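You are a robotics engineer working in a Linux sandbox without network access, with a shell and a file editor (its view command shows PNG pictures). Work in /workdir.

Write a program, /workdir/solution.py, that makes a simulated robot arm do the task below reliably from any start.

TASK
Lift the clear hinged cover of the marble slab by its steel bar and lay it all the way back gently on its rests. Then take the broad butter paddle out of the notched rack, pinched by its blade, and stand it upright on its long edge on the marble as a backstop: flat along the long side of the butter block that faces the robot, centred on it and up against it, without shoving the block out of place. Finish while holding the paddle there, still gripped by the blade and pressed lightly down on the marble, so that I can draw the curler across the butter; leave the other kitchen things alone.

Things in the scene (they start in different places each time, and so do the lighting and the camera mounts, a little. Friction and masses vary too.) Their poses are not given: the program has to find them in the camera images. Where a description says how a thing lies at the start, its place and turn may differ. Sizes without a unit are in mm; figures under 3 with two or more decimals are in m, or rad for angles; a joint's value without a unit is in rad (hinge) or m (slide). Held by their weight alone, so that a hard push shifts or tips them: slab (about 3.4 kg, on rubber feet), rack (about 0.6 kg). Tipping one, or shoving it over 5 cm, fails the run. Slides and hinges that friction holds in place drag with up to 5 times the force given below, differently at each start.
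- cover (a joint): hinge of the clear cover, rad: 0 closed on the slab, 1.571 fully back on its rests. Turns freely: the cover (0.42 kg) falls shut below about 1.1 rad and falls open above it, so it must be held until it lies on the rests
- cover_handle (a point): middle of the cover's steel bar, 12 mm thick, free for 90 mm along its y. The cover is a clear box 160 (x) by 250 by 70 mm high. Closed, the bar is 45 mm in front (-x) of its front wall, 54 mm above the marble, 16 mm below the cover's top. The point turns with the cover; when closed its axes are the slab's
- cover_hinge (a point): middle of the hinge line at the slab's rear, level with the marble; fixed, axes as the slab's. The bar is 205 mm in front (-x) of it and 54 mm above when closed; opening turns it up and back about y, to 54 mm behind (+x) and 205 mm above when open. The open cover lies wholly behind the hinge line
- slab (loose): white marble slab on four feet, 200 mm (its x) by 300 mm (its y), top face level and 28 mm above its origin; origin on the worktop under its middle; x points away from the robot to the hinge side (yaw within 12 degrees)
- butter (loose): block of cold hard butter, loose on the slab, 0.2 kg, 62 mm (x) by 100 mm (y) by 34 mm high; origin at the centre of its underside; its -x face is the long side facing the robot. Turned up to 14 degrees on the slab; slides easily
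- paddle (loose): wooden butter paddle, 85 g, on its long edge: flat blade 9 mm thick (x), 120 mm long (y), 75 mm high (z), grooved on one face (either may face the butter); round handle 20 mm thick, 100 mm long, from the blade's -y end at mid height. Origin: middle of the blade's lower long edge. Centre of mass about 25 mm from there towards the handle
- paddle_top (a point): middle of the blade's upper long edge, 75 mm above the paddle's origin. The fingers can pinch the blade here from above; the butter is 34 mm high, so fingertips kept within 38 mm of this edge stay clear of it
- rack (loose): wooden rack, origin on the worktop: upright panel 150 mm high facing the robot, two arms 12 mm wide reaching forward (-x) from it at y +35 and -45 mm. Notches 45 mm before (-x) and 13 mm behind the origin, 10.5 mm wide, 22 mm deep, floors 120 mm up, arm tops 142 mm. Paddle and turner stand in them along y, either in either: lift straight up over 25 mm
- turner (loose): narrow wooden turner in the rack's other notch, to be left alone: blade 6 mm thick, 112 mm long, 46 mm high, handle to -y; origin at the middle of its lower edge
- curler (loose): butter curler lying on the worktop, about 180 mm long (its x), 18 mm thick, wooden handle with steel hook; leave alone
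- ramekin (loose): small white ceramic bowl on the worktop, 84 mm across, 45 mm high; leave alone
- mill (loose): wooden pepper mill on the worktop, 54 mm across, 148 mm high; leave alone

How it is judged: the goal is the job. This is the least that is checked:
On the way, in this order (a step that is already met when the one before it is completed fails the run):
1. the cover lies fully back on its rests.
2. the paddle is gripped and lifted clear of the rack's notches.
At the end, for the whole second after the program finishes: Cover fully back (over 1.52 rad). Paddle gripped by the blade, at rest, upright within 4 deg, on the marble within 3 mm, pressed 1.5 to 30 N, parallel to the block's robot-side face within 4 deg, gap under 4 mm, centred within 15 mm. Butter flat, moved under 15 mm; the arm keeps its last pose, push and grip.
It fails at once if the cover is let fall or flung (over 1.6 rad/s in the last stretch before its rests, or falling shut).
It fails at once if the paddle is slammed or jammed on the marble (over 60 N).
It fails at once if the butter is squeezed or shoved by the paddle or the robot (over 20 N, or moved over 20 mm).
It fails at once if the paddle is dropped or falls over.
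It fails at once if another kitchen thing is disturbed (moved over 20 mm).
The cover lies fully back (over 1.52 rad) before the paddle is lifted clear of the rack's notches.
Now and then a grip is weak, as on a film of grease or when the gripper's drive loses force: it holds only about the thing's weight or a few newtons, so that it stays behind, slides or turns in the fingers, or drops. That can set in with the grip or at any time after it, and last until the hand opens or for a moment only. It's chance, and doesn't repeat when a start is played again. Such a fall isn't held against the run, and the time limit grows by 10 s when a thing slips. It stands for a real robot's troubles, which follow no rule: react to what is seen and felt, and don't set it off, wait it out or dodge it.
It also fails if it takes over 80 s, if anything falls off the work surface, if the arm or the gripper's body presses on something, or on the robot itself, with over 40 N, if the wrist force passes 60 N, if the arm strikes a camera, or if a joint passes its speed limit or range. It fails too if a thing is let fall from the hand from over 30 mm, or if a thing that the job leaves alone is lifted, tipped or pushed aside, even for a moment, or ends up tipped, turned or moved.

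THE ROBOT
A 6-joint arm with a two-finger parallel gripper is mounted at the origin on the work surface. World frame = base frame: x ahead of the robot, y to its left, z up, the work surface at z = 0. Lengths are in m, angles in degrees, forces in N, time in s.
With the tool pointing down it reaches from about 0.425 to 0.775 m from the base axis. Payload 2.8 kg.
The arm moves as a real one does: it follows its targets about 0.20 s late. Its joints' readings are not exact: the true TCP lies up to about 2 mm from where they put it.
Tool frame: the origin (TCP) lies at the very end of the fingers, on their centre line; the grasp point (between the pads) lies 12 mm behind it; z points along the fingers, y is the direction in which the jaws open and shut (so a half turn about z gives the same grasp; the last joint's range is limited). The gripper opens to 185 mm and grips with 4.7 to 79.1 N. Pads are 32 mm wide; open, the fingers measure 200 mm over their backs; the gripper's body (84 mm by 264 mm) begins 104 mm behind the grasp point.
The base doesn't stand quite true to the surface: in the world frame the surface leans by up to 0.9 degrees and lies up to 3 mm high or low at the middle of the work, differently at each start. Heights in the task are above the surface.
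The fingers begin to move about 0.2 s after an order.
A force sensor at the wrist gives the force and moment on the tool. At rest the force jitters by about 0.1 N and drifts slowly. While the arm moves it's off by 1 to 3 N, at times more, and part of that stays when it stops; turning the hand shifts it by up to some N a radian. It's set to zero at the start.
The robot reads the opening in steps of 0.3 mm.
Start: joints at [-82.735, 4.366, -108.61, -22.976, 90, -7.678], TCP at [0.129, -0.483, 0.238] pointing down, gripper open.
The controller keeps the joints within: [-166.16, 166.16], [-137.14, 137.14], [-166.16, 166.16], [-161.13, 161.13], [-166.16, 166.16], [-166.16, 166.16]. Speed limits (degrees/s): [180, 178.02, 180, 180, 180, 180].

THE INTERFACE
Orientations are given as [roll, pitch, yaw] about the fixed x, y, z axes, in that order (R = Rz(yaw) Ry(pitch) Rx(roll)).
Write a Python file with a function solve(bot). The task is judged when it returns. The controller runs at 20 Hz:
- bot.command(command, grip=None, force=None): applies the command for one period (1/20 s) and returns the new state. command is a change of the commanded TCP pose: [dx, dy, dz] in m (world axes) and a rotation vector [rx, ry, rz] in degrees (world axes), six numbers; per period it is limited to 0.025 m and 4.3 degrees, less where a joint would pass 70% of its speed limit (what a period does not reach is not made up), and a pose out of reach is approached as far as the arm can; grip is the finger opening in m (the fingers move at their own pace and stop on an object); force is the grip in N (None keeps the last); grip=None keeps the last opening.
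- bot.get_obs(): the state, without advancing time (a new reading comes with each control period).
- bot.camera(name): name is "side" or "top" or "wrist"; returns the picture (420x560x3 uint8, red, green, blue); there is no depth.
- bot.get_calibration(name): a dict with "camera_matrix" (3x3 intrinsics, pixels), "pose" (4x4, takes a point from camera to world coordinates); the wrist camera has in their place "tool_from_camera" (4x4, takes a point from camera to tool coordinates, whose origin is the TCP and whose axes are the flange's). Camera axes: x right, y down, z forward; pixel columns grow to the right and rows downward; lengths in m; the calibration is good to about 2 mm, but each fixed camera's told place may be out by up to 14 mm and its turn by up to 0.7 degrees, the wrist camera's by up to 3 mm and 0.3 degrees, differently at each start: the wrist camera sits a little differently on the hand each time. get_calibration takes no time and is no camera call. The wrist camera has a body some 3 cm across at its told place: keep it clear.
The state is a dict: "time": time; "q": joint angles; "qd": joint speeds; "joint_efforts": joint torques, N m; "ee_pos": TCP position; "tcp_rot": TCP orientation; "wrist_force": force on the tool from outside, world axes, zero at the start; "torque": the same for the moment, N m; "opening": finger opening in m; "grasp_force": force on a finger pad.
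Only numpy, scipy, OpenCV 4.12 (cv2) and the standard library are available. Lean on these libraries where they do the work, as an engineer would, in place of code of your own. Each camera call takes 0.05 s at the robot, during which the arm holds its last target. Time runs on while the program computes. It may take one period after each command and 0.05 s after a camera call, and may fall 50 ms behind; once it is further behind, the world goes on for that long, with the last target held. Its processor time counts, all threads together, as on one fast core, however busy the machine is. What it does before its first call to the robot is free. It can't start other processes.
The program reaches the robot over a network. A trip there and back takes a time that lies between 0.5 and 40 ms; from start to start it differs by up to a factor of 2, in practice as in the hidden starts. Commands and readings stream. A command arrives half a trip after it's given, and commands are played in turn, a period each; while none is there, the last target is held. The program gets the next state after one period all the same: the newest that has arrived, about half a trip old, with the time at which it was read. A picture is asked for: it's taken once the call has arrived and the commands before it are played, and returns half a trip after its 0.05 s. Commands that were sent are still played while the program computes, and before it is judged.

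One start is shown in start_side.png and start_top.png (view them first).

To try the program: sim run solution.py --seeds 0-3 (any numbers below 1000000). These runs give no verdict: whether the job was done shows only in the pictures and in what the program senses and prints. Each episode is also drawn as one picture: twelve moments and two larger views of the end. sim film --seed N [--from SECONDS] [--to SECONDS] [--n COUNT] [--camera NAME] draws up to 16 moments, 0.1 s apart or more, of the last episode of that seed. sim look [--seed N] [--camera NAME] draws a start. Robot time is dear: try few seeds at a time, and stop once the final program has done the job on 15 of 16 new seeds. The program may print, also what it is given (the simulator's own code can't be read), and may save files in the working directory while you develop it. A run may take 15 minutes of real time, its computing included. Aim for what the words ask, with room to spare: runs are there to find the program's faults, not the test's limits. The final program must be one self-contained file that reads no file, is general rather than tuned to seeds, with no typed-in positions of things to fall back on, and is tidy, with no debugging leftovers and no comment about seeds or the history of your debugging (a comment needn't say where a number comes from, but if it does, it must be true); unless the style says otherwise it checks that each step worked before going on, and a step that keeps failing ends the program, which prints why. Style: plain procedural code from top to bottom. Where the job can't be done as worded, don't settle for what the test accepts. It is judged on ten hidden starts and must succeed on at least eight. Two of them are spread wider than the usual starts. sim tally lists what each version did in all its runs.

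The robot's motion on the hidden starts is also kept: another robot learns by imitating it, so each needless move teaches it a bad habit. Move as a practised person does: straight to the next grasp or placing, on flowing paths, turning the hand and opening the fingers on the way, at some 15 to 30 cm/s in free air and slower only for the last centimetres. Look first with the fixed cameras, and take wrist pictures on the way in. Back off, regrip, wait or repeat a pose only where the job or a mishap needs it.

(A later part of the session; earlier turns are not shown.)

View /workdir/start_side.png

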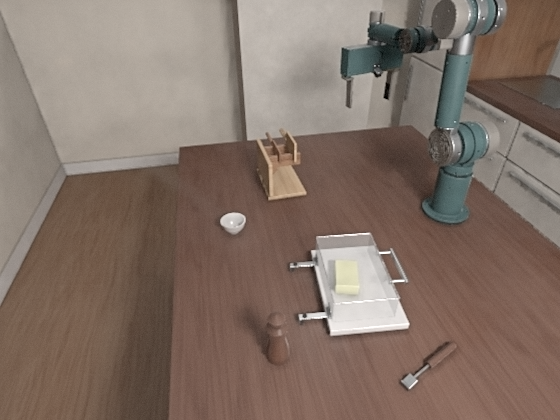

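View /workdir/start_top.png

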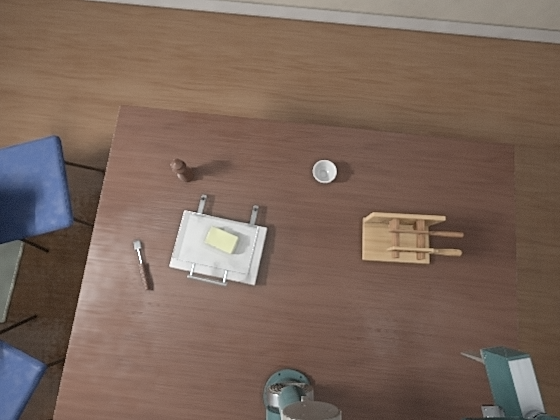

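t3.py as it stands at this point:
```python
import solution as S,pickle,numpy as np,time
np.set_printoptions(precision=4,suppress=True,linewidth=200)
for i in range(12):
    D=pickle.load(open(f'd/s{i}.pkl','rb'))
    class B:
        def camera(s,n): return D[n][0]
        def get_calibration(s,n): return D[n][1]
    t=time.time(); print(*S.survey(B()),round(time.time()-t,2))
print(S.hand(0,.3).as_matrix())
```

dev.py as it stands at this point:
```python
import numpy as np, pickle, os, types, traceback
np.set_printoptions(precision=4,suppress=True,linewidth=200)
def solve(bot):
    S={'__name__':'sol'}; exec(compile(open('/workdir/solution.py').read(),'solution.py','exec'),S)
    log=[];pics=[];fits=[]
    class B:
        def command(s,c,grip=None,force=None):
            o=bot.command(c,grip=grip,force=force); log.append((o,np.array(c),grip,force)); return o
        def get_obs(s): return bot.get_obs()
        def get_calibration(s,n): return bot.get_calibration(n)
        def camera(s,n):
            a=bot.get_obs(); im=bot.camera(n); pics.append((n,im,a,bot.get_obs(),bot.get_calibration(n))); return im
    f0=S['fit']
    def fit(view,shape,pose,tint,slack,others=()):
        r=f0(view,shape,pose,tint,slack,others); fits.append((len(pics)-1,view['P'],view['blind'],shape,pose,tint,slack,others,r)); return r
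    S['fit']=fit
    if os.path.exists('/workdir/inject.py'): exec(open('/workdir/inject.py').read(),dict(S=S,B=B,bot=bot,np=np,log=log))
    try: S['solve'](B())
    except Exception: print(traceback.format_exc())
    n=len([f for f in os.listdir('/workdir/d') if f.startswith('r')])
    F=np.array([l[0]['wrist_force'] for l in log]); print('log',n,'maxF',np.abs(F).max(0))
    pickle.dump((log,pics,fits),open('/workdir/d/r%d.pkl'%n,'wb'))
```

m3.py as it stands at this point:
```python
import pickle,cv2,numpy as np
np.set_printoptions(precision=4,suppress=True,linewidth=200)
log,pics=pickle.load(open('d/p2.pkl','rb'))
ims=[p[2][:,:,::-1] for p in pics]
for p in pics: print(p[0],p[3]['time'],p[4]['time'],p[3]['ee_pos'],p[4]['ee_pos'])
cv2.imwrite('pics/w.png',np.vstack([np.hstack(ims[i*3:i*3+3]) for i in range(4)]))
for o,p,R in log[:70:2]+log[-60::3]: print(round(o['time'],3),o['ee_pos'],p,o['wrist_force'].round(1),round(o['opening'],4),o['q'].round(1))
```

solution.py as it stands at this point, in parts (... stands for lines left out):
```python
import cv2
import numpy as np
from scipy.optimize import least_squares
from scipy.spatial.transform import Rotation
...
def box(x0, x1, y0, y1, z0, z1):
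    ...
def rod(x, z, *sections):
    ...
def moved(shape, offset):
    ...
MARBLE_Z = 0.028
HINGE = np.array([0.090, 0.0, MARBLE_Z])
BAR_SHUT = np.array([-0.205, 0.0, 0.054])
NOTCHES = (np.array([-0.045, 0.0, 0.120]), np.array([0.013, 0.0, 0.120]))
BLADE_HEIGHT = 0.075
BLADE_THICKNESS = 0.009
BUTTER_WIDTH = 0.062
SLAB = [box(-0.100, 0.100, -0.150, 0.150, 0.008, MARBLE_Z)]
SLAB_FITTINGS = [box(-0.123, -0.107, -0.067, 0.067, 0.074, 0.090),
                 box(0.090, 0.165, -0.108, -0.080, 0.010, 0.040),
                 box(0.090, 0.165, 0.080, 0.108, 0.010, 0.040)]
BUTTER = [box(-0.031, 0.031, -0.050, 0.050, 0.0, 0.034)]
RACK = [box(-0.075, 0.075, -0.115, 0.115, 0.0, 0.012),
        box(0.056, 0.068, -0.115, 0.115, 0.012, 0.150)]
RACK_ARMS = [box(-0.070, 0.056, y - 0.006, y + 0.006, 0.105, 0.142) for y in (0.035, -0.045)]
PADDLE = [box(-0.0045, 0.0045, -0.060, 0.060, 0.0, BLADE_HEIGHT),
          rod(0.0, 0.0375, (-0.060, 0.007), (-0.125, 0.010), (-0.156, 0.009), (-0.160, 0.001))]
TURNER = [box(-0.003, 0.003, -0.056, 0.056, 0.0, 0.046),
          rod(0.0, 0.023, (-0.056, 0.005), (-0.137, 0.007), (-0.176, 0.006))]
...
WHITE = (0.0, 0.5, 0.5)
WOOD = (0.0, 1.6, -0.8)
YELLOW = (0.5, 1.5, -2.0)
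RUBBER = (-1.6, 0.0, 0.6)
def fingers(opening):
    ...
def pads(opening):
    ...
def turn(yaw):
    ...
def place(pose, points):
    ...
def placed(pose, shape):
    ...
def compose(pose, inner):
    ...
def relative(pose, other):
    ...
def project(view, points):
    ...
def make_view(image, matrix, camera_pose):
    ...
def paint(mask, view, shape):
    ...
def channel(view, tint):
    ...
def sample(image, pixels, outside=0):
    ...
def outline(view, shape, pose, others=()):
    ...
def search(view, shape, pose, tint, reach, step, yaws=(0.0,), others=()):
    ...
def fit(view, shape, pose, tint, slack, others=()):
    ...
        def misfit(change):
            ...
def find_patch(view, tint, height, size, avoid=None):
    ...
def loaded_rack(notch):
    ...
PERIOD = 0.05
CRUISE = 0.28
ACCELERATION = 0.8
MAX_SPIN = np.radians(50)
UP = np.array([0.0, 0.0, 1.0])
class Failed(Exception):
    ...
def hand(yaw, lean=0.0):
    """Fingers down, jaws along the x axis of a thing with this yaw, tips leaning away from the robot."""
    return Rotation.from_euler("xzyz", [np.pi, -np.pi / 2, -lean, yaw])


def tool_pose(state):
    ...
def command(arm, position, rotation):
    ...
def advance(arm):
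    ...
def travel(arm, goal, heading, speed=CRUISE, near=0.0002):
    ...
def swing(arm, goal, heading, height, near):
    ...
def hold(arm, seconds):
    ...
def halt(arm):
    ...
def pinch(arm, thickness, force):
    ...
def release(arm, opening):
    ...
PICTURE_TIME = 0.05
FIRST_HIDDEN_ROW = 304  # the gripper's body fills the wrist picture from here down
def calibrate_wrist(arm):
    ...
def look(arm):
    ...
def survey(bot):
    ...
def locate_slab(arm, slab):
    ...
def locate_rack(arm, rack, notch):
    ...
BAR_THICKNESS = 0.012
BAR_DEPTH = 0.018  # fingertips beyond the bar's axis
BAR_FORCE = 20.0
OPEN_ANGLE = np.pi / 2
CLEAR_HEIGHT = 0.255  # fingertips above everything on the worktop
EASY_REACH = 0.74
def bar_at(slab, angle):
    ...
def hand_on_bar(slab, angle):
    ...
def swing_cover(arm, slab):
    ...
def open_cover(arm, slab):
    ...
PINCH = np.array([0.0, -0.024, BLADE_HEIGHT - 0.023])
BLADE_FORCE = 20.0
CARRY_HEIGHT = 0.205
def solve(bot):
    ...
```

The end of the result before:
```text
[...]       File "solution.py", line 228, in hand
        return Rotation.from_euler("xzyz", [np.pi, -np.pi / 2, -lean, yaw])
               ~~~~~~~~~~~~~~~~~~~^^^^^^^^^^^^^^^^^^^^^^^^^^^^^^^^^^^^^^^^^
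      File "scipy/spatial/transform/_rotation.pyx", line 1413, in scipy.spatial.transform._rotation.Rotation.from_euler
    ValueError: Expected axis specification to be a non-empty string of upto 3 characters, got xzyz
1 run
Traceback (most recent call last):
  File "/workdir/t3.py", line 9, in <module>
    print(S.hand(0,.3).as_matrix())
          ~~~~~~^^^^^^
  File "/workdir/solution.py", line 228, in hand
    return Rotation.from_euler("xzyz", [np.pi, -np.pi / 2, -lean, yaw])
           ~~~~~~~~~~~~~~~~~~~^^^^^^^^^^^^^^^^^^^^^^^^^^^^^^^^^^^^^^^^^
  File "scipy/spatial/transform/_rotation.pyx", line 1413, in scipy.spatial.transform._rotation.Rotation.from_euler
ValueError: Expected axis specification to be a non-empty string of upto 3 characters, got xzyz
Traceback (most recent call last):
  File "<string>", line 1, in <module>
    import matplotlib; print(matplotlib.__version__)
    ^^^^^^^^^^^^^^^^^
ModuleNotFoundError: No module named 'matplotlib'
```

```bash
cd /workdir; python3 - <<'E'
s=open('solution.py').read()
s=s.replace('Rotation.from_euler("xzyz", [np.pi, -np.pi / 2, -lean, yaw])','Rotation.from_euler("yz", [-lean, yaw]) * Rotation.from_euler("xz", [np.pi, -np.pi / 2])')
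open('solution.py','w').write(s)
E
python3 t3.py | tail -3; cat > lg.py <<'E'
import pickle,sys,numpy as np
np.set_printoptions(precision=4,suppress=True,linewidth=220)
log,pics,fits=pickle.load(open(f'd/r{sys.argv[1]}.pkl','rb'))
t0,t1,st=float(sys.argv[2]),float(sys.argv[3]),int(sys.argv[4])
c=pics[0][2]['ee_pos']+np.cumsum([l[1][:3] for l in log],0)
print('pics',[round(p[2]['time'],2) for p in pics])
for i,(o,d,g,f) in enumerate(log):
    if t0<=o['time']<=t1 and i%st==0:
        p=log[i-1][0]; v=np.linalg.norm(o['ee_pos']-p['ee_pos'])/max(1e-3,abs(o['time']-p['time']))
        print('%.2f'%o['time'],(o['ee_pos']*1e3).round(1),((c[i]-o['ee_pos'])*1e3).round(1),'v%3.0f'%(v*1e3),'F',o['wrist_force'].round(1),'T',o['torque'].round(2),'o%.1f g%.1f'%(o['opening']*1e3,o['grasp_force']))
E
sim run dev.py --seeds 0
```

```text
[[ 0.     -0.9553  0.2955]
 [-1.     -0.      0.    ]
 [ 0.     -0.2955 -0.9553]]
seed 0: ran (20.07 s, 0.05 s of it while the program computed)
  peaks (forces smoothed over 0.04 s; joint_speed as a share of its limit): {'wrist_N': 34.42, 'joint_speed': 0.28}
  printed:
    [ 0.494   0.1832  0.0001 -0.2047] [0.0202 0.0217 0.028  0.1281] [ 0.6598 -0.1393  0.     -0.2098] 1
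    slab [ 0.4856  0.1811  0.0011 -0.1921] 0.9548872180451128
    True
    cover end 1.6071916136216355
    True
    rack [ 0.6536 -0.1408  0.0021 -0.1991] 0.8571428571428571 [-0.0001  0.0004 -0.      0.0009] 0.9454545454545454
    True
    butter [ 0.515   0.1976  0.0287 -0.0786] [ 0.0055 -0.0006 -0.0004 -0.0146] 0.6629213483146067
    touch [0.002  0.0002 0.0069]
    log 0 maxF [22.6401  7.5953 22.7413]
seed 0 drawn, picture: /workdir/pics/film_15_0.png
1 run
```

View /workdir/pics/film_15_0.png

```bash
cd /workdir; python3 lg.py 0 0 21 2; cat > vw.py <<'E'
import pickle,sys,numpy as np,cv2,solution as S
log,pics,fits=pickle.load(open(f'd/r{sys.argv[1]}.pkl','rb'))
out=[]
idx=[int(a) for a in sys.argv[2:]] or range(2,len(pics))
for i in idx:
    f=1.5 if len(sys.argv)<3 else 2.5
    im=cv2.resize(pics[i][1][:330,:,::-1],None,fx=f,fy=f,interpolation=cv2.INTER_CUBIC)
    for k,P,bl,shape,pose,tint,slack,others,r in fits:
        if k==i:
            v={'P':P,'blind':bl}; p,n=S.outline(v,shape,r[0],others)
            for q in S.project(v,S.place(r[0],p)): cv2.circle(im,tuple(np.rint((q+.5)*f-.5).astype(int)),1,(0,0,255),-1)
    im=im[:,int(100*f):int(440*f)].copy(); cv2.putText(im,'%d t=%.1f'%(i,pics[i][2]['time']),(5,15),0,.5,(0,255,0)); out.append(im)
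w=3 if len(sys.argv)<3 else 2
while len(out)%w: out.append(out[0]*0)
cv2.imwrite('pics/w.png',np.vstack([np.hstack(out[i:i+w]) for i in range(0,len(out),w)]))
E
python3 vw.py 0
```

View /workdir/pics/w.png

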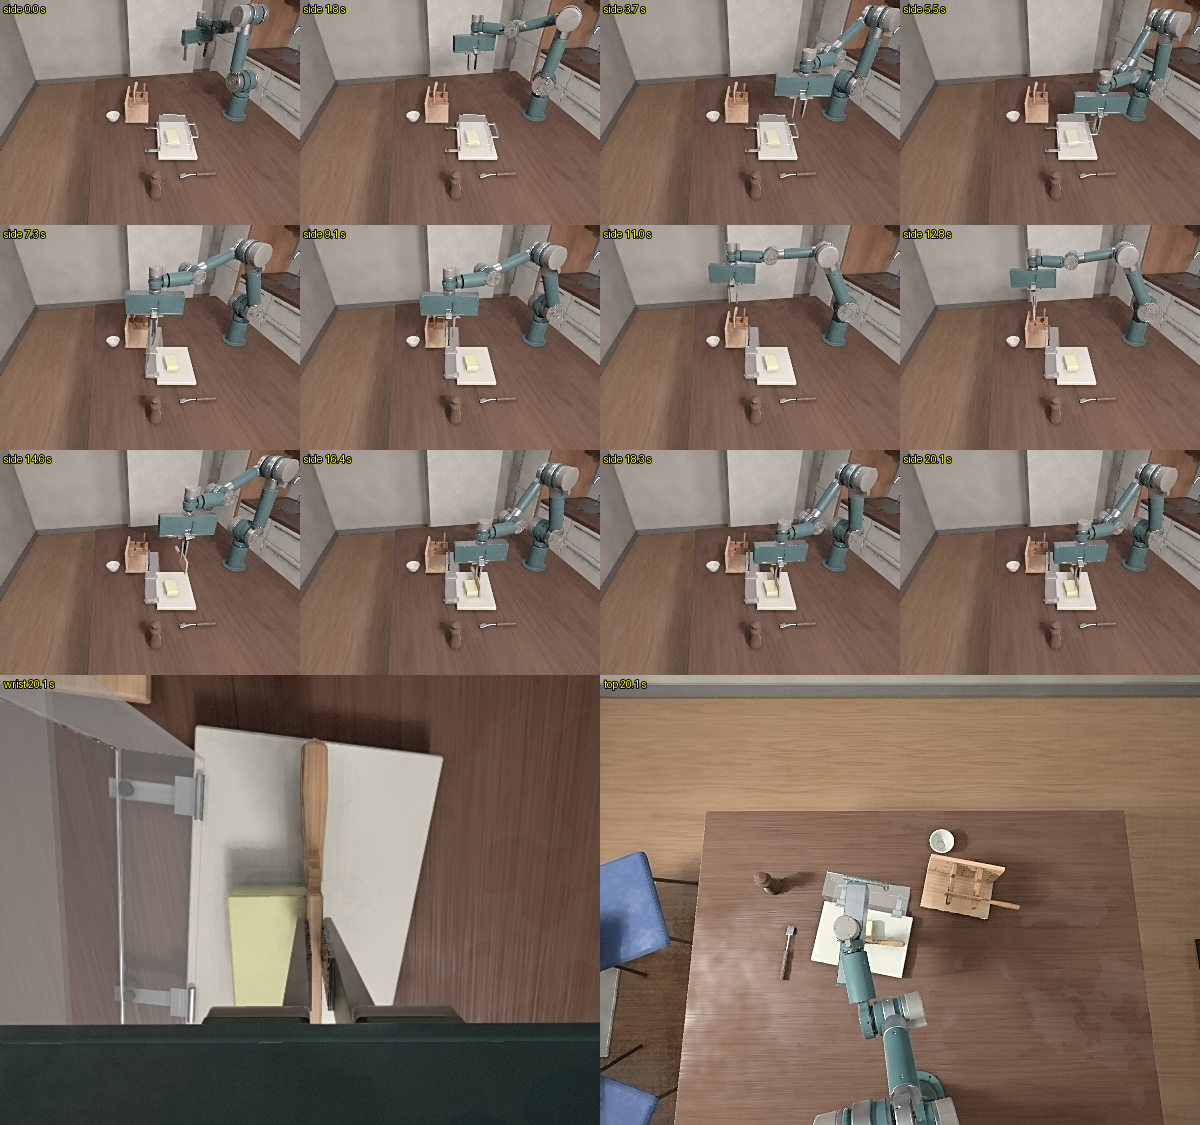

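```text
pics [0.0, 0.05, 3.41, 10.56, 12.01, 12.61, 14.77, 15.47, 16.72, 18.68]
0.21 [ 128.9 -482.6  237.7] [1.8 0.8 0.4] v 41 F [-0.  0.  0.] T [ 0.  0. -0.] o184.7 g0.0
0.31 [ 129.1 -482.6  237.8] [10.6  4.8  2.2] v  4 F [-0.7 -0.3 -0.1] T [-0.03  0.06  0.  ] o184.7 g0.0
0.41 [ 133.2 -481.4  239.4] [22.1 11.8  2.9] v 62 F [-1.5 -0.8  0.2] T [-0.06  0.09  0.  ] o180.6 g0.0
0.51 [ 143.7 -476.7  241.7] [33.9 19.9  3. ] v136 F [-1.3 -0.1 -0.5] T [-0.04  0.09  0.01] o164.1 g0.0
0.61 [ 160.5 -469.4  245.7] [41.2 26.7  1.3] v204 F [-1.4 -0.3 -0.1] T [-0.04  0.09  0.01] o145.7 g0.0
0.71 [ 182.  -459.1  249.8] [43.8 30.3 -0.4] v253 F [-1.2 -0.8  0.6] T [-0.02  0.03  0.  ] o127.0 g0.0
0.81 [ 205.3 -445.8  252.3] [42.5 34.4 -1.8] v272 F [-0.7 -0.6 -0.2] T [-0.01 -0.01  0.01] o108.3 g0.0
0.91 [ 228.4 -430.7  254. ] [41.1 36.8 -2.5] v279 F [ 0.2 -0.8 -0.7] T [-0.01 -0.01  0.  ] o89.2 g0.0
1.01 [ 250.9 -414.   255.3] [40.5 37.6 -2.8] v281 F [ 0.9  0.1 -0.4] T [-0. -0. -0.] o70.5 g0.0
1.11 [ 273.  -396.7  256.5] [37.2 40.9 -3.5] v281 F [ 0.8 -0.  -0.1] T [-0.   -0.02 -0.  ] o51.8 g0.0
1.21 [ 294.  -378.   257.3] [34.9 43.  -3.9] v281 F [ 1.4  0.4 -0.4] T [-0.02 -0.04 -0.  ] o41.5 g0.0
1.31 [ 313.7 -357.8  257.9] [33.9 43.7 -4. ] v283 F [-0.5  0.1 -0.5] T [ 0.   -0.01 -0.  ] o40.2 g0.0
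1.41 [ 332.8 -337.   258.4] [30.  46.5 -4.3] v282 F [ 0.8  0.3 -0.5] T [-0.01 -0.04  0.01] o39.9 g0.0
1.51 [ 350.3 -315.   258.8] [27.2 48.3 -4.5] v282 F [ 1.6 -0.1 -0.5] T [-0.02 -0.04 -0.01] o39.9 g0.0
1.61 [ 366.4 -291.8  259.1] [25.9 48.9 -4.5] v282 F [1.  0.7 0.5] T [-0.01 -0.02 -0.01] o39.9 g0.0
1.71 [ 381.6 -268.1  259.3] [21.5 50.9 -4.7] v282 F [ 1.8 -0.1 -0.2] T [-0.02 -0.05  0.  ] o39.9 g0.0
1.81 [ 395.1 -243.4  259.5] [18.3 52.3 -4.8] v281 F [ 1.  -0.  -0.7] T [-0.01 -0.05 -0.01] o39.9 g0.0
1.91 [ 406.8 -217.7  259.6] [16.9 52.5 -4.8] v282 F [ 1.6 -0.8  0. ] T [-0.   -0.04 -0.01] o39.9 g0.0
2.01 [ 417.6 -191.7  259.7] [12.1 53.8 -4.9] v281 F [ 2.  -1.   0.1] T [-0.01 -0.05  0.01] o39.9 g0.0
2.11 [ 426.5 -165.1  259.8] [ 8.6 54.6 -4.9] v281 F [ 1.6 -0.4  0.2] T [-0.01 -0.06 -0.  ] o39.9 g0.0
2.21 [ 433.4 -137.7  259.8] [ 5.2 55.  -4.9] v282 F [ 0.3 -0.7  0. ] T [-0.01 -0.05  0.  ] o39.9 g0.0
2.31 [ 438.8 -110.1  259.9] [ 0.7 55.3 -5. ] v281 F [1.7 0.1 0.8] T [-0.02 -0.08  0.01] o39.9 g0.0
2.41 [441.8 -82.  259.9] [-1.5 55.3 -4.9] v282 F [ 2.4 -0.6 -0.3] T [-0.02 -0.05 -0.01] o39.9 g0.0
2.51 [443.4 -53.9 260. ] [-4.3 55.  -5. ] v282 F [ 1.  -1.2 -0.7] T [-0.01 -0.05 -0.  ] o39.9 g0.0
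2.61 [443.9 -25.7 260. ] [-9.  54.5 -5. ] v282 F [ 2.  -1.  -0.4] T [-0.02 -0.09  0.01] o39.9 g0.0
2.71 [442.    2.4 259.9] [-11.2  54.1  -5. ] v282 F [ 1.9 -0.1 -0.8] T [-0.01 -0.06  0.  ] o39.9 g0.0
2.81 [438.6  30.4 260. ] [-12.6  53.1  -6.8] v282 F [ 2.2 -0.7 -0.4] T [-0.01 -0.05 -0.01] o39.9 g0.0
2.91 [434.   58.1 259. ] [-15.  50. -15.] v281 F [ 2.8 -1.1  0.8] T [-0.01 -0.1  -0.01] o39.9 g0.0
3.01 [428.1  84.4 254.8] [-17.7  46.2 -24.9] v269 F [ 1.3 -1.6  0.7] T [-0.   -0.09  0.  ] o39.9 g0.0
3.11 [421.3 109.  247.1] [-19.5  44.1 -31.3] v269 F [3.  0.2 0.7] T [ 0.   -0.07 -0.  ] o39.9 g0.0
3.21 [413.2 132.3 234.6] [-18.7  40.1 -31. ] v278 F [ 1.8 -1.3  0.1] T [-0.   -0.06 -0.  ] o39.9 g0.0
3.31 [404.9 153.7 221.4] [-16.3  33.9 -27.4] v259 F [ 2.8 -1.2 -0.4] T [ 0.02 -0.04  0.  ] o39.9 g0.0
3.41 [397.7 172.2 209.7] [-13.2  26.5 -22.6] v219 F [ 1.4 -0.7 -0.1] T [ 0.03 -0.04  0.  ] o39.9 g0.0
3.56 [389.6 191.5 197. ] [ -7.7  13.8 -14.2] v128 F [ 2.3 -1.2 -0.6] T [ 0.02 -0.04  0.  ] o39.9 g0.0
3.66 [386.5 199.3 191.4] [ -6.9   9.4 -17.6] v 96 F [ 1.9 -0.8 -0.2] T [ 0.01 -0.06  0.01] o39.9 g0.0
3.76 [384.1 204.6 184.3] [ -6.6   3.9 -26.8] v 94 F [ 2.4 -0.7  0.8] T [ 0.   -0.06  0.  ] o39.9 g0.0
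3.86 [382.4 207.6 173.5] [ -6.9  -1.3 -35.3] v123 F [ 2.4 -0.4  0.9] T [ 0.01 -0.06 -0.  ] o39.9 g0.0
3.96 [380.4 207.7 157.7] [ -6.4  -3.2 -34.5] v171 F [ 2.2 -0.3  0.1] T [-0.01 -0.07 -0.01] o39.9 g0.0
4.06 [377.6 206.7 140.4] [ -3.9  -2.5 -29.2] v171 F [ 2.2 -1.2  0.2] T [-0.03 -0.05  0.  ] o39.9 g0.0
4.16 [375.9 206.1 125.8] [ -2.5  -2.2 -26.6] v140 F [ 2.2 -2.1 -0.6] T [-0.03 -0.06  0.01] o39.9 g0.0
4.26 [375.4 205.9 113.2] [ -2.2  -2.3 -26. ] v124 F [ 2.4 -1.4  0.3] T [-0.02 -0.05  0.01] o39.9 g0.0
4.36 [375.  205.8 101. ] [ -2.1  -2.5 -25.9] v122 F [ 2.1 -0.9 -0.4] T [-0.03 -0.07  0.01] o39.9 g0.0
4.46 [374.6 205.6  88.9] [ -1.9  -2.6 -22.2] v121 F [ 2.7 -0.5 -0.4] T [-0.02 -0.09 -0.  ] o39.9 g0.0
4.56 [373.6 205.3  77.8] [ -0.9  -2.2 -12.7] v107 F [ 2.6 -0.2 -1.1] T [-0.01 -0.08  0.01] o39.9 g0.0
4.66 [372.6 204.9  70.6] [ 0.1 -1.9 -5.5] v 60 F [ 2.3 -1.2 -0.9] T [-0.02 -0.06  0.  ] o39.9 g0.0
4.76 [372.8 204.5  68.1] [-0.1 -1.5 -3. ] v 18 F [ 2.2 -1.  -0.4] T [-0.03 -0.07  0.  ] o35.9 g0.0
4.86 [373.1 204.   67.5] [-0.4 -0.9 -2.4] v  8 F [ 2.2 -1.  -0.2] T [-0.02 -0.08 -0.01] o19.7 g0.0
4.96 [372.4 204.3  67.1] [ 0.3 -1.2 -2. ] v  5 F [-7.8  2.4 10.2] T [ 0.68  2.42 -0.02] o11.5 g20.0
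5.06 [372.5 204.3  67.1] [ 0.9 -1.4  0.5] v  1 F [-8.3  2.3 10. ] T [ 0.68  2.53 -0.01] o11.5 g20.0
5.16 [372.4 204.2  67.1] [ 2.6 -1.6  6.2] v  2 F [-1.8  4.4  6.9] T [ 1.2   0.96 -0.03] o11.5 g20.0
5.26 [372.1 203.4  68.5] [ 5.7 -1.4 13.6] v 23 F [10.4  6.7 -5.5] T [ 1.87 -1.83  0.05] o11.5 g20.0
5.36 [373.5 202.9  73.8] [ 8.8 -1.8 20.1] v 66 F [ 8.4  7.6 -4.9] T [ 2.01 -1.3   0.03] o11.5 g20.0
5.46 [376.1 202.2  82.2] [13.  -2.4 26.4] v 94 F [ 3.7  7.3 -4. ] T [ 1.97 -0.37 -0.06] o11.5 g20.0
5.56 [380.1 201.3  93.2] [17.3 -3.1 30.1] v123 F [-3.9  7.3  0.3] T [ 1.95  1.55 -0.07] o11.5 g20.0
5.66 [385.5 200.3 105.8] [21.2 -3.9 31.5] v141 F [-14.5   4.7   5.5] T [ 1.27  4.05 -0.06] o11.5 g20.0
5.76 [392.7 198.9 119.1] [24.4 -4.5 31.4] v159 F [-18.7   0.8   8.7] T [ 0.54  4.98 -0.05] o11.5 g20.0
5.86 [402.6 197.2 133. ] [25.9 -5.  29.8] v175 F [-19.3  -0.7  11.1] T [ 0.15  5.15 -0.05] o11.5 g20.0
5.96 [413.7 195.4 146.5] [27.2 -5.6 27.6] v176 F [-20.5  -0.8  15. ] T [-0.04  5.56 -0.07] o11.5 g20.0
6.06 [425.8 193.4 159.3] [28.4 -6.2 25.2] v177 F [-22.6  -1.8  19.3] T [-0.28  6.1  -0.08] o11.5 g20.0
6.16 [439.1 191.  172.4] [29.1 -6.5 21.3] v194 F [-22.2  -4.3  21.2] T [-0.87  5.79 -0.05] o11.5 g20.0
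6.26 [453.9 188.  185.2] [28.9 -6.4 16.5] v195 F [-19.1  -5.2  22.7] T [-0.95  4.9  -0.13] o11.5 g20.1
6.36 [468.8 185.1 195.4] [29.2 -6.5 13.1] v180 F [-13.   -4.1  18.3] T [-0.77  3.61 -0.12] o11.5 g20.0
6.46 [484.1 182.  203.8] [29.7 -6.4 10.3] v175 F [-9.2 -4.4 16.8] T [-0.76  2.77 -0.12] o11.5 g20.0
6.56 [499.6 178.8 210.6] [30.3 -6.3  7.7] v172 F [-7.8 -4.9 15.3] T [-0.69  2.22 -0.09] o11.5 g20.0
6.66 [515.4 175.6 216.1] [30.8 -6.3  5.1] v171 F [-3.5 -3.5 13.2] T [-0.62  1.68 -0.09] o11.5 g20.0
6.76 [531.6 172.3 220.2] [31.3 -6.2  2.6] v170 F [-2.6 -3.6 11.6] T [-0.57  1.22 -0.08] o11.5 g20.0
6.86 [548. 169. 223.] [31.2 -6.1  0.1] v169 F [-0.7 -3.6 10.7] T [-0.54  0.87 -0.06] o11.5 g20.0
6.96 [564.4 165.6 224.4] [28.8 -5.5 -2.2] v167 F [ 0.3 -3.4  8.1] T [-0.52  0.52 -0.07] o11.5 g20.0
7.06 [579.8 162.6 224.5] [24.7 -4.6 -3.7] v153 F [ 1.  -3.2  7.9] T [-0.48  0.37 -0.05] o11.5 g20.0
7.16 [593.3 159.9 223.6] [19.9 -3.6 -4.3] v131 F [ 2.6 -2.   7.5] T [-0.41  0.16 -0.05] o11.5 g20.0
7.26 [604.2 157.7 222.2] [14.9 -2.5 -4.2] v107 F [ 2.3 -2.2  6.5] T [-0.36  0.1  -0.04] o11.5 g20.0
7.36 [612.6 156.  220.8] [ 9.6 -1.5 -3.5] v 79 F [ 3.  -2.4  6.2] T [-0.31  0.01 -0.03] o11.5 g20.0
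7.46 [618.2 154.9 219.7] [ 5.  -0.5 -2.6] v 51 F [ 3.  -1.9  4.8] T [-0.27 -0.03 -0.03] o11.5 g20.0
7.56 [621.3 154.2 218.9] [ 2.9 -0.1 -2.1] v 27 F [ 3.1 -2.1  5.1] T [-0.28 -0.02 -0.02] o11.5 g20.0
7.66 [623.  153.9 218.5] [ 2.1  0.  -1.9] v 16 F [ 2.7 -2.2  4.9] T [-0.29  0.03 -0.05] o11.5 g20.0
7.76 [624.2 153.7 218.2] [ 2.   0.1 -1.9] v 12 F [ 2.7 -2.   4.7] T [-0.29  0.02 -0.05] o11.5 g20.0
7.86 [625.4 153.4 217.9] [ 1.8  0.1 -1.8] v 12 F [ 3.  -2.2  5. ] T [-0.27 -0.01 -0.04] o11.5 g20.0
7.96 [626.5 153.2 217.6] [ 1.7  0.1 -1.8] v 12 F [ 2.8 -2.1  5. ] T [-0.25 -0.03 -0.04] o11.5 g20.0
8.06 [627.5 153.  217.3] [ 1.7  0.1 -1.8] v 11 F [ 3.1 -2.   5. ] T [-0.24 -0.07 -0.03] o11.5 g20.0
8.16 [628.6 152.8 217. ] [ 1.6  0.2 -1.8] v 11 F [ 3.  -2.1  5.3] T [-0.26 -0.09 -0.05] o11.5 g20.0
8.26 [629.6 152.6 216.7] [ 1.6  0.2 -1.8] v 10 F [ 3.4 -2.1  5.2] T [-0.24 -0.11 -0.03] o11.5 g20.0
8.36 [630.6 152.4 216.4] [ 1.6  0.2 -1.8] v 11 F [ 3.2 -2.5  4.7] T [-0.25 -0.1  -0.05] o11.5 g20.0
8.46 [631.6 152.2 216.1] [ 1.6  0.2 -1.8] v 10 F [ 3.1 -2.   5.3] T [-0.27 -0.09 -0.04] o11.5 g20.0
8.56 [632.5 152.  215.8] [ 1.7  0.2 -1.8] v  9 F [-3.2 -2.   9.7] T [-0.25  1.4  -0.05] o11.5 g20.0
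8.66 [632.7 152.  215.8] [-0.2 -0.   0.1] v  0 F [-9.9 -3.  12.4] T [-0.44  2.92 -0.05] o11.5 g20.0
8.76 [632.6 152.  215.7] [-0.1 -0.   0.1] v  2 F [-6.6 -2.3 12. ] T [-0.33  2.16 -0.06] o11.5 g20.0
8.86 [632.3 152.  215.4] [0.2 0.  0.4] v  9 F [ 2.  -1.  -0.9] T [-0.03 -0.07  0.  ] o15.6 g0.0
8.96 [632.1 151.8 215.3] [0.4 0.3 2.5] v  4 F [ 2.3 -1.1 -0.1] T [-0.03 -0.08 -0.01] o30.9 g0.0
9.06 [631.6 151.4 215.1] [ 0.9  0.6 12.7] v  7 F [ 1.8 -1.  -0.4] T [-0.03 -0.07  0.01] o35.3 g0.0
9.16 [631.1 151.2 218. ] [ 1.4  0.8 27. ] v 44 F [ 2.5 -0.8 -1.5] T [-0.01 -0.08  0.  ] o35.9 g0.0
9.26 [631.6 151.2 229.2] [ 1.1 -0.9 30.6] v132 F [ 2.3 -1.  -0.6] T [-0.01 -0.08 -0.  ] o35.9 g0.0
9.36 [632.6 150.6 244.5] [ 1.  -9.1 26.2] v154 F [2.3 0.1 0.2] T [ 0.04 -0.08  0.01] o35.9 g0.0
9.46 [633.7 146.6 258.2] [  1.7 -20.5  19.2] v140 F [ 2.1 -0.3  0.8] T [ 0.06 -0.08  0.01] o35.9 g0.0
9.56 [634.9 137.  268.5] [  2.9 -33.   11.3] v146 F [2.5 0.2 0.3] T [ 0.07 -0.06  0.  ] o35.9 g0.0
9.66 [636.8 120.5 275. ] [  4.1 -43.8   3.2] v192 F [ 2.7 -0.5  1. ] T [ 0.08 -0.06  0.01] o35.9 g0.0
9.76 [639.4  98.  277.8] [  4.5 -49.1  -1.4] v239 F [ 2.5 -0.4  0.2] T [ 0.03 -0.05  0.  ] o35.9 g0.0
9.86 [642.8  72.1 278.6] [  4.2 -51.   -4.1] v266 F [ 1.8 -0.9  0.2] T [ 0.   -0.09  0.01] o35.9 g0.0
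9.96 [645.2  45.  278.6] [  4.8 -51.6  -5.9] v274 F [ 1.6 -0.6 -0.9] T [-0.01 -0.08  0.02] o35.9 g0.0
10.06 [646.9  17.5 277.5] [  6.2 -52.   -6.7] v276 F [2.5 0.2 0.8] T [-0.02 -0.08  0.  ] o35.9 g0.0
10.16 [648.8 -10.  274.5] [  7.4 -52.2  -5.6] v277 F [ 1.6  0.1 -1.2] T [-0.01 -0.06  0.  ] o35.9 g0.0
10.26 [651.9 -37.6 272.6] [  7.3 -52.3  -5.5] v279 F [ 1.1 -0.5 -0.8] T [-0.03 -0.07  0.  ] o35.9 g0.0
10.36 [655.7 -65.4 271.5] [  6.3 -50.1  -6.1] v281 F [ 2.3 -1.7 -0.4] T [-0.04 -0.07 -0.  ] o35.9 g0.0
10.46 [659.5 -92.5 270.4] [  4.7 -43.6  -6.4] v269 F [ 2.6 -1.2 -0.5] T [-0.06 -0.09  0.  ] o35.9 g0.0
10.56 [ 662.  -116.6  268.8] [  4.  -34.9  -5.8] v234 F [ 2.8 -1.7  0. ] T [-0.08 -0.09 -0.  ] o35.9 g0.0
10.71 [ 664.8 -143.   266.2] [  2.3 -18.7  -3.9] v140 F [ 2.5 -2.2  0.5] T [-0.1  -0.08  0.01] o35.9 g0.0
10.81 [ 666.  -153.3  264.6] [  1.5 -13.9  -4.6] v 98 F [ 2.  -1.9 -0. ] T [-0.07 -0.07  0.01] o35.9 g0.0
10.91 [ 666.8 -161.1  263. ] [ -0.3  -9.  -12.8] v 74 F [ 3.3 -1.7  0.9] T [-0.08 -0.12  0.  ] o35.9 g0.0
11.01 [ 667.9 -166.7  259.6] [ -3.4  -2.4 -25.1] v 67 F [ 2.7 -1.6  1.3] T [-0.07 -0.11  0.01] o35.9 g0.0
11.11 [ 667.8 -169.3  250.3] [ -4.5   1.3 -28.8] v119 F [ 2.4 -1.9  0.4] T [-0.07 -0.08  0.01] o35.9 g0.0
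11.21 [ 665.7 -168.9  236.4] [ -2.8   1.3 -26.9] v141 F [ 1.8 -0.3 -0.7] T [-0.03 -0.06  0.01] o35.9 g0.0
11.31 [ 664.7 -168.5  223.7] [ -2.2   1.3 -26.2] v123 F [ 2.1 -1.4  0.1] T [-0.02 -0.07  0.01] o35.9 g0.0
11.41 [ 664.2 -168.4  211.7] [ -2.1   1.6 -26.1] v120 F [ 2.6 -1.7 -0.6] T [-0.03 -0.07  0.01] o35.9 g0.0
11.51 [ 663.7 -168.2  199.7] [ -2.    1.7 -23.2] v120 F [ 2.4 -1.  -0.7] T [-0.02 -0.09 -0.  ] o35.9 g0.0
11.61 [ 662.9 -167.9  188.4] [ -1.3   1.5 -14.7] v109 F [ 1.8 -1.2 -0.4] T [-0.02 -0.07  0.01] o35.9 g0.0
11.71 [ 662.1 -167.6  180.4] [-0.5  1.2 -6.3] v 70 F [ 2.1 -1.1 -0.5] T [-0.02 -0.07  0.01] o35.9 g0.0
11.81 [ 661.8 -167.5  177. ] [-0.2  1.1 -3. ] v 22 F [ 2.2 -1.  -0.4] T [-0.02 -0.07  0.01] o31.8 g0.0
11.91 [ 662.  -167.6  176.3] [-0.4  1.2 -2.3] v  4 F [ 2.4 -1.   0.1] T [-0.03 -0.09  0.01] o15.6 g0.0
12.01 [ 662.  -167.6  176.2] [-0.4  1.2 -2.1] v  2 F [ 0.9 -0.7  2.6] T [0.1  0.37 0.04] o9.0 g19.9
12.16 [ 662.1 -167.6  176.1] [-0.5  1.2 -0. ] v  1 F [-0.6  0.1  6. ] T [0.23 0.76 0.04] o9.0 g20.0
12.26 [ 662.1 -167.6  176.1] [-0.5  1.2 10. ] v  1 F [-0.5 -0.   6. ] T [0.21 0.76 0.03] o9.0 g20.0
12.36 [ 660.6 -167.   176.3] [ 1.   0.6 24.8] v 27 F [ 3.9 -0.9 -3.2] T [-0.22 -0.66  0.06] o9.0 g20.0
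12.46 [ 659.2 -166.4  183.3] [ 2.4 -0.  32.7] v102 F [ 1.6 -0.5 -1.7] T [-0.04 -0.08 -0.  ] o9.0 g20.0
12.56 [ 660.1 -166.7  197.6] [ 1.5  0.3 33.4] v150 F [ 2.3 -0.1 -1. ] T [-0.04 -0.09  0.  ] o9.0 g20.0
12.72 [ 661.1 -167.1  221. ] [ 0.5  0.7 25.1] v146 F [ 1.9 -1.3 -0.2] T [-0.03 -0.08  0.01] o9.0 g20.0
12.82 [ 661.  -167.1  231.9] [-2.1  5.2 26.4] v 99 F [ 2.1 -1.2 -1.2] T [-0.03 -0.1  -0.  ] o9.0 g20.0
12.92 [ 659.5 -166.2  242.5] [-7.1 14.9 24.2] v112 F [ 2.6 -2.  -1.3] T [-0.1  -0.13  0.  ] o9.0 g20.0
13.02 [ 656.2 -160.8  254. ] [-13.8  26.   17.1] v142 F [ 2.6 -2.6 -3.4] T [-0.11 -0.06 -0.01] o9.0 g20.0
13.12 [ 652.1 -149.7  267.2] [-23.1  37.1   4. ] v183 F [ 2.9 -1.5  1.6] T [-0.14 -0.2   0.  ] o9.0 g20.0
13.22 [ 640.7 -131.8  271.2] [-26.3  43.1  -1.1] v230 F [ 2.1 -1.7  0.2] T [-0.09 -0.09  0.01] o9.0 g20.0
13.32 [ 627.7 -110.2  271.6] [-27.8  45.5  -2.7] v259 F [ 2.6 -1.6 -0.8] T [-0.05 -0.08  0.  ] o9.0 g20.0
13.42 [613.8 -87.  271.2] [-28.4  46.2  -3.5] v273 F [ 2.7 -0.3 -0.5] T [-0.03 -0.07  0.01] o9.0 g20.0
13.52 [599.6 -63.3 270.4] [-28.7  46.4  -3.9] v278 F [ 1.4  0.3 -0.8] T [-0.01 -0.08  0.01] o9.0 g20.0
13.62 [585.1 -39.4 269.4] [-28.7  46.4  -4. ] v280 F [ 1.4 -0.2 -1.8] T [-0.01 -0.08  0.  ] o9.0 g20.0
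13.72 [570.7 -15.4 268.2] [-28.8  46.4  -4. ] v280 F [ 1.4 -0.  -1.1] T [-0.01 -0.08  0.  ] o9.0 g20.0
13.82 [556.1   8.5 267. ] [-28.8  46.3  -4. ] v281 F [ 1.2 -1.5 -1.1] T [-0.02 -0.06  0.  ] o9.0 g20.0
13.92 [541.7  32.5 265.9] [-28.8  46.3  -4. ] v280 F [ 1.1 -1.4 -1. ] T [-0.03 -0.06  0.  ] o9.0 g20.0
14.02 [527.2  56.4 264.7] [-28.8  46.3  -4. ] v280 F [ 1.  -0.7 -0.3] T [-0.01 -0.07  0.  ] o9.0 g20.0
14.12 [512.6  80.3 263.5] [-28.5  45.7  -3.9] v280 F [ 1.9 -0.6 -0.4] T [-0.01 -0.05  0.  ] o9.0 g20.0
14.22 [498.3 104.  262.3] [-26.1  41.9  -5.5] v274 F [ 2.  -0.5 -1. ] T [ 0.02 -0.04 -0.  ] o9.0 g20.0
14.32 [485.2 126.  260.8] [-22.9  36.1 -13.5] v249 F [ 1.1 -0.   0. ] T [ 0.04 -0.02  0.01] o9.0 g20.0
14.42 [474.1 145.1 256.1] [-19.   28.8 -24.6] v220 F [ 1.6 -0.1 -0. ] T [ 0.04 -0.01  0.01] o9.0 g20.0
14.52 [465.  160.6 246.4] [-14.1  20.3 -36.1] v200 F [1.3 0.7 0.1] T [ 0.06  0.02 -0.  ] o9.0 g20.0
14.62 [458.8 171.9 232.4] [ -8.6  10.  -47.1] v194 F [ 0.9 -0.1  0.5] T [ 0.07  0.01 -0.  ] o9.0 g20.0
14.72 [455.3 178.1 211.7] [ -4.2   2.3 -47.8] v229 F [ 1.2 -0.4 -0.3] T [ 0.06 -0.   -0.  ] o9.0 g20.0
14.87 [452.8 179.6 177.9] [ -0.9  -0.4 -30.5] v221 F [ 1.2 -1.  -3.2] T [-0.01 -0.05 -0.01] o9.0 g20.0
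14.97 [452.5 179.5 162.9] [ -0.1  -1.1 -26.6] v132 F [ 1.3 -0.5 -0.7] T [-0.01 -0.03  0.01] o9.0 g20.0
15.07 [453.  179.7 151.1] [ -0.4  -1.5 -20. ] v116 F [ 1.5 -0.2 -0.6] T [-0.01 -0.06  0.  ] o9.0 g20.0
15.17 [452.4 179.5 141.4] [  0.2  -1.4 -10.3] v 87 F [ 1.1 -0.1 -1.6] T [-0.01 -0.04  0.  ] o9.0 g20.0
15.27 [452.4 179.6 136.5] [ 0.2 -1.4 -5.4] v 38 F [ 1.7 -0.5 -1.3] T [-0.01 -0.05 -0.  ] o9.0 g20.0
15.37 [452.7 179.3 134.6] [-0.1 -1.2 -3.5] v 16 F [ 1.6 -0.5 -1.1] T [-0.01 -0.06  0.02] o9.0 g20.0
15.47 [452.8 178.8 133.6] [-0.3 -0.7 -2.5] v 10 F [ 1.6 -0.5 -0.9] T [-0.01 -0.05  0.  ] o9.0 g20.0
15.62 [452.8 178.2 132.7] [ 0.9 -0.1 -3.2] v  6 F [ 1.9 -0.6 -0.6] T [-0.01 -0.05  0.  ] o9.0 g20.0
15.72 [453.5 178.  132. ] [ 5.3 -0.2 -9.9] v 16 F [ 1.6 -0.4  0.1] T [-0.01 -0.03  0.  ] o9.0 g20.0
15.82 [455.8 177.7 128. ] [  8.7  -0.3 -14.1] v 58 F [ 1.5 -0.5  0.1] T [ 0.   -0.03 -0.  ] o9.0 g20.0
15.92 [458.7 176.9 119.9] [ 11.6   0.1 -14.2] v 94 F [ 2.1 -0.3 -1. ] T [ 0.   -0.06  0.02] o9.0 g20.0
16.02 [462.6 176.2 110.9] [ 10.6   0.6 -10.8] v 97 F [ 1.2 -0.9 -1.3] T [-0.01 -0.04  0.  ] o9.0 g20.0
16.12 [468.  176.1 104.5] [ 6.8  0.6 -9. ] v 78 F [ 2.3 -0.6 -0.9] T [-0.01 -0.1   0.01] o9.0 g20.0
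16.22 [471.8 176.1  99.6] [ 4.6  0.5 -9. ] v 56 F [ 1.9 -0.7 -0.9] T [ 0.   -0.08 -0.01] o9.0 g20.0
16.32 [474.3 176.1  95.3] [ 3.4  0.4 -8.6] v 49 F [ 1.8 -0.5 -0.7] T [-0.   -0.06  0.01] o9.0 g20.0
16.42 [476.2 176.1  91.2] [ 1.5  0.3 -4.5] v 43 F [ 1.6 -1.  -0.9] T [-0.01 -0.08  0.  ] o9.0 g20.0
16.52 [477.2 176.1  88.7] [ 0.6  0.4 -2. ] v 21 F [ 1.5 -0.4 -0.9] T [-0.02 -0.02 -0.  ] o9.0 g20.0
16.62 [477.7 176.1  88.1] [-0.   0.3 -1.4] v  6 F [ 1.4 -0.6 -0.8] T [-0.02  0.03 -0.  ] o9.0 g20.0
16.72 [478.  176.2  88. ] [-0.3  0.3 -1.4] v  3 F [ 1.3 -0.3 -0.7] T [-0.02  0.02  0.01] o9.0 g20.0
16.88 [478.1 176.2  87.9] [-0.4  0.3 -1.5] v  1 F [ 1.5 -0.4 -0.8] T [-0.    0.02 -0.  ] o9.0 g20.0
16.98 [478.2 176.2  87.8] [-0.5  0.3 -1.9] v  2 F [ 1.3 -0.6 -0.7] T [-0.01  0.03 -0.01] o9.0 g20.0
17.07 [478.4 176.2  87.5] [-0.6  0.3 -2.1] v  4 F [ 0.9 -0.7  0.6] T [-0.04  0.12  0.01] o9.0 g20.0
17.18 [478.9 176.3  87.6] [-1.2  0.2 -2.6] v  5 F [ 0.6 -0.8  3.5] T [-0.1   0.24  0.  ] o9.0 g20.0
17.27 [479.3 176.4  87.5] [-1.6  0.1 -2.6] v  5 F [ 0.3 -1.1  6.6] T [-0.2   0.36  0.01] o9.0 g20.0
17.38 [479.6 176.4  87.5] [-1.9  0.  -2.6] v  3 F [ 0.2 -1.3  7.3] T [-0.25  0.39  0.02] o9.0 g20.0
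17.48 [479.7 176.4  87.5] [-2.   0.  -2.6] v  1 F [ 0.1 -1.1  7.5] T [-0.25  0.41  0.  ] o9.0 g20.0
17.57 [479.7 176.5  87.5] [-2.   0.  -2.6] v  1 F [-0.1 -1.4  7.6] T [-0.25  0.43  0.  ] o9.0 g20.0
17.68 [479.7 176.5  87.5] [-2.   0.  -2.6] v  0 F [-0.1 -1.4  7.6] T [-0.26  0.46  0.02] o9.0 g20.0
17.77 [479.8 176.5  87.5] [-2.  -0.  -2.6] v  0 F [ 0.  -1.3  7.7] T [-0.26  0.46  0.02] o9.0 g20.0
17.88 [479.7 176.5  87.5] [-2.  -0.  -2.6] v  1 F [-0.1 -1.4  7.6] T [-0.26  0.46  0.02] o9.0 g20.0
17.98 [479.7 176.5  87.5] [-2.  -0.  -2.6] v  1 F [-0.2 -1.3  7.8] T [-0.27  0.48  0.02] o9.0 g20.0
18.07 [479.7 176.5  87.5] [-2.  -0.  -2.6] v  1 F [-0.1 -1.4  7.8] T [-0.27  0.47  0.01] o9.0 g20.0
18.18 [479.8 176.5  87.5] [-2.   0.  -2.6] v  1 F [ 0.  -1.4  7.7] T [-0.26  0.46  0.02] o9.0 g20.0
18.27 [479.8 176.5  87.5] [-2.   0.  -2.6] v  0 F [-0.2 -1.4  7.6] T [-0.28  0.48  0.02] o9.0 g20.0
18.38 [479.8 176.4  87.5] [-2.   0.  -2.6] v  0 F [-0.2 -1.3  7.7] T [-0.27  0.47  0.02] o9.0 g20.0
18.48 [479.8 176.5  87.5] [-2.1  0.  -2.6] v  1 F [-0.1 -1.4  7.7] T [-0.25  0.47  0.02] o9.0 g20.0
18.57 [479.8 176.5  87.5] [-2.   0.  -2.6] v  0 F [-0.1 -1.4  7.8] T [-0.26  0.46  0.01] o9.0 g20.0
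18.68 [479.8 176.5  87.5] [-2.1 -0.  -2.6] v  1 F [-0.1 -1.4  7.8] T [-0.27  0.46  0.02] o9.0 g20.0
```

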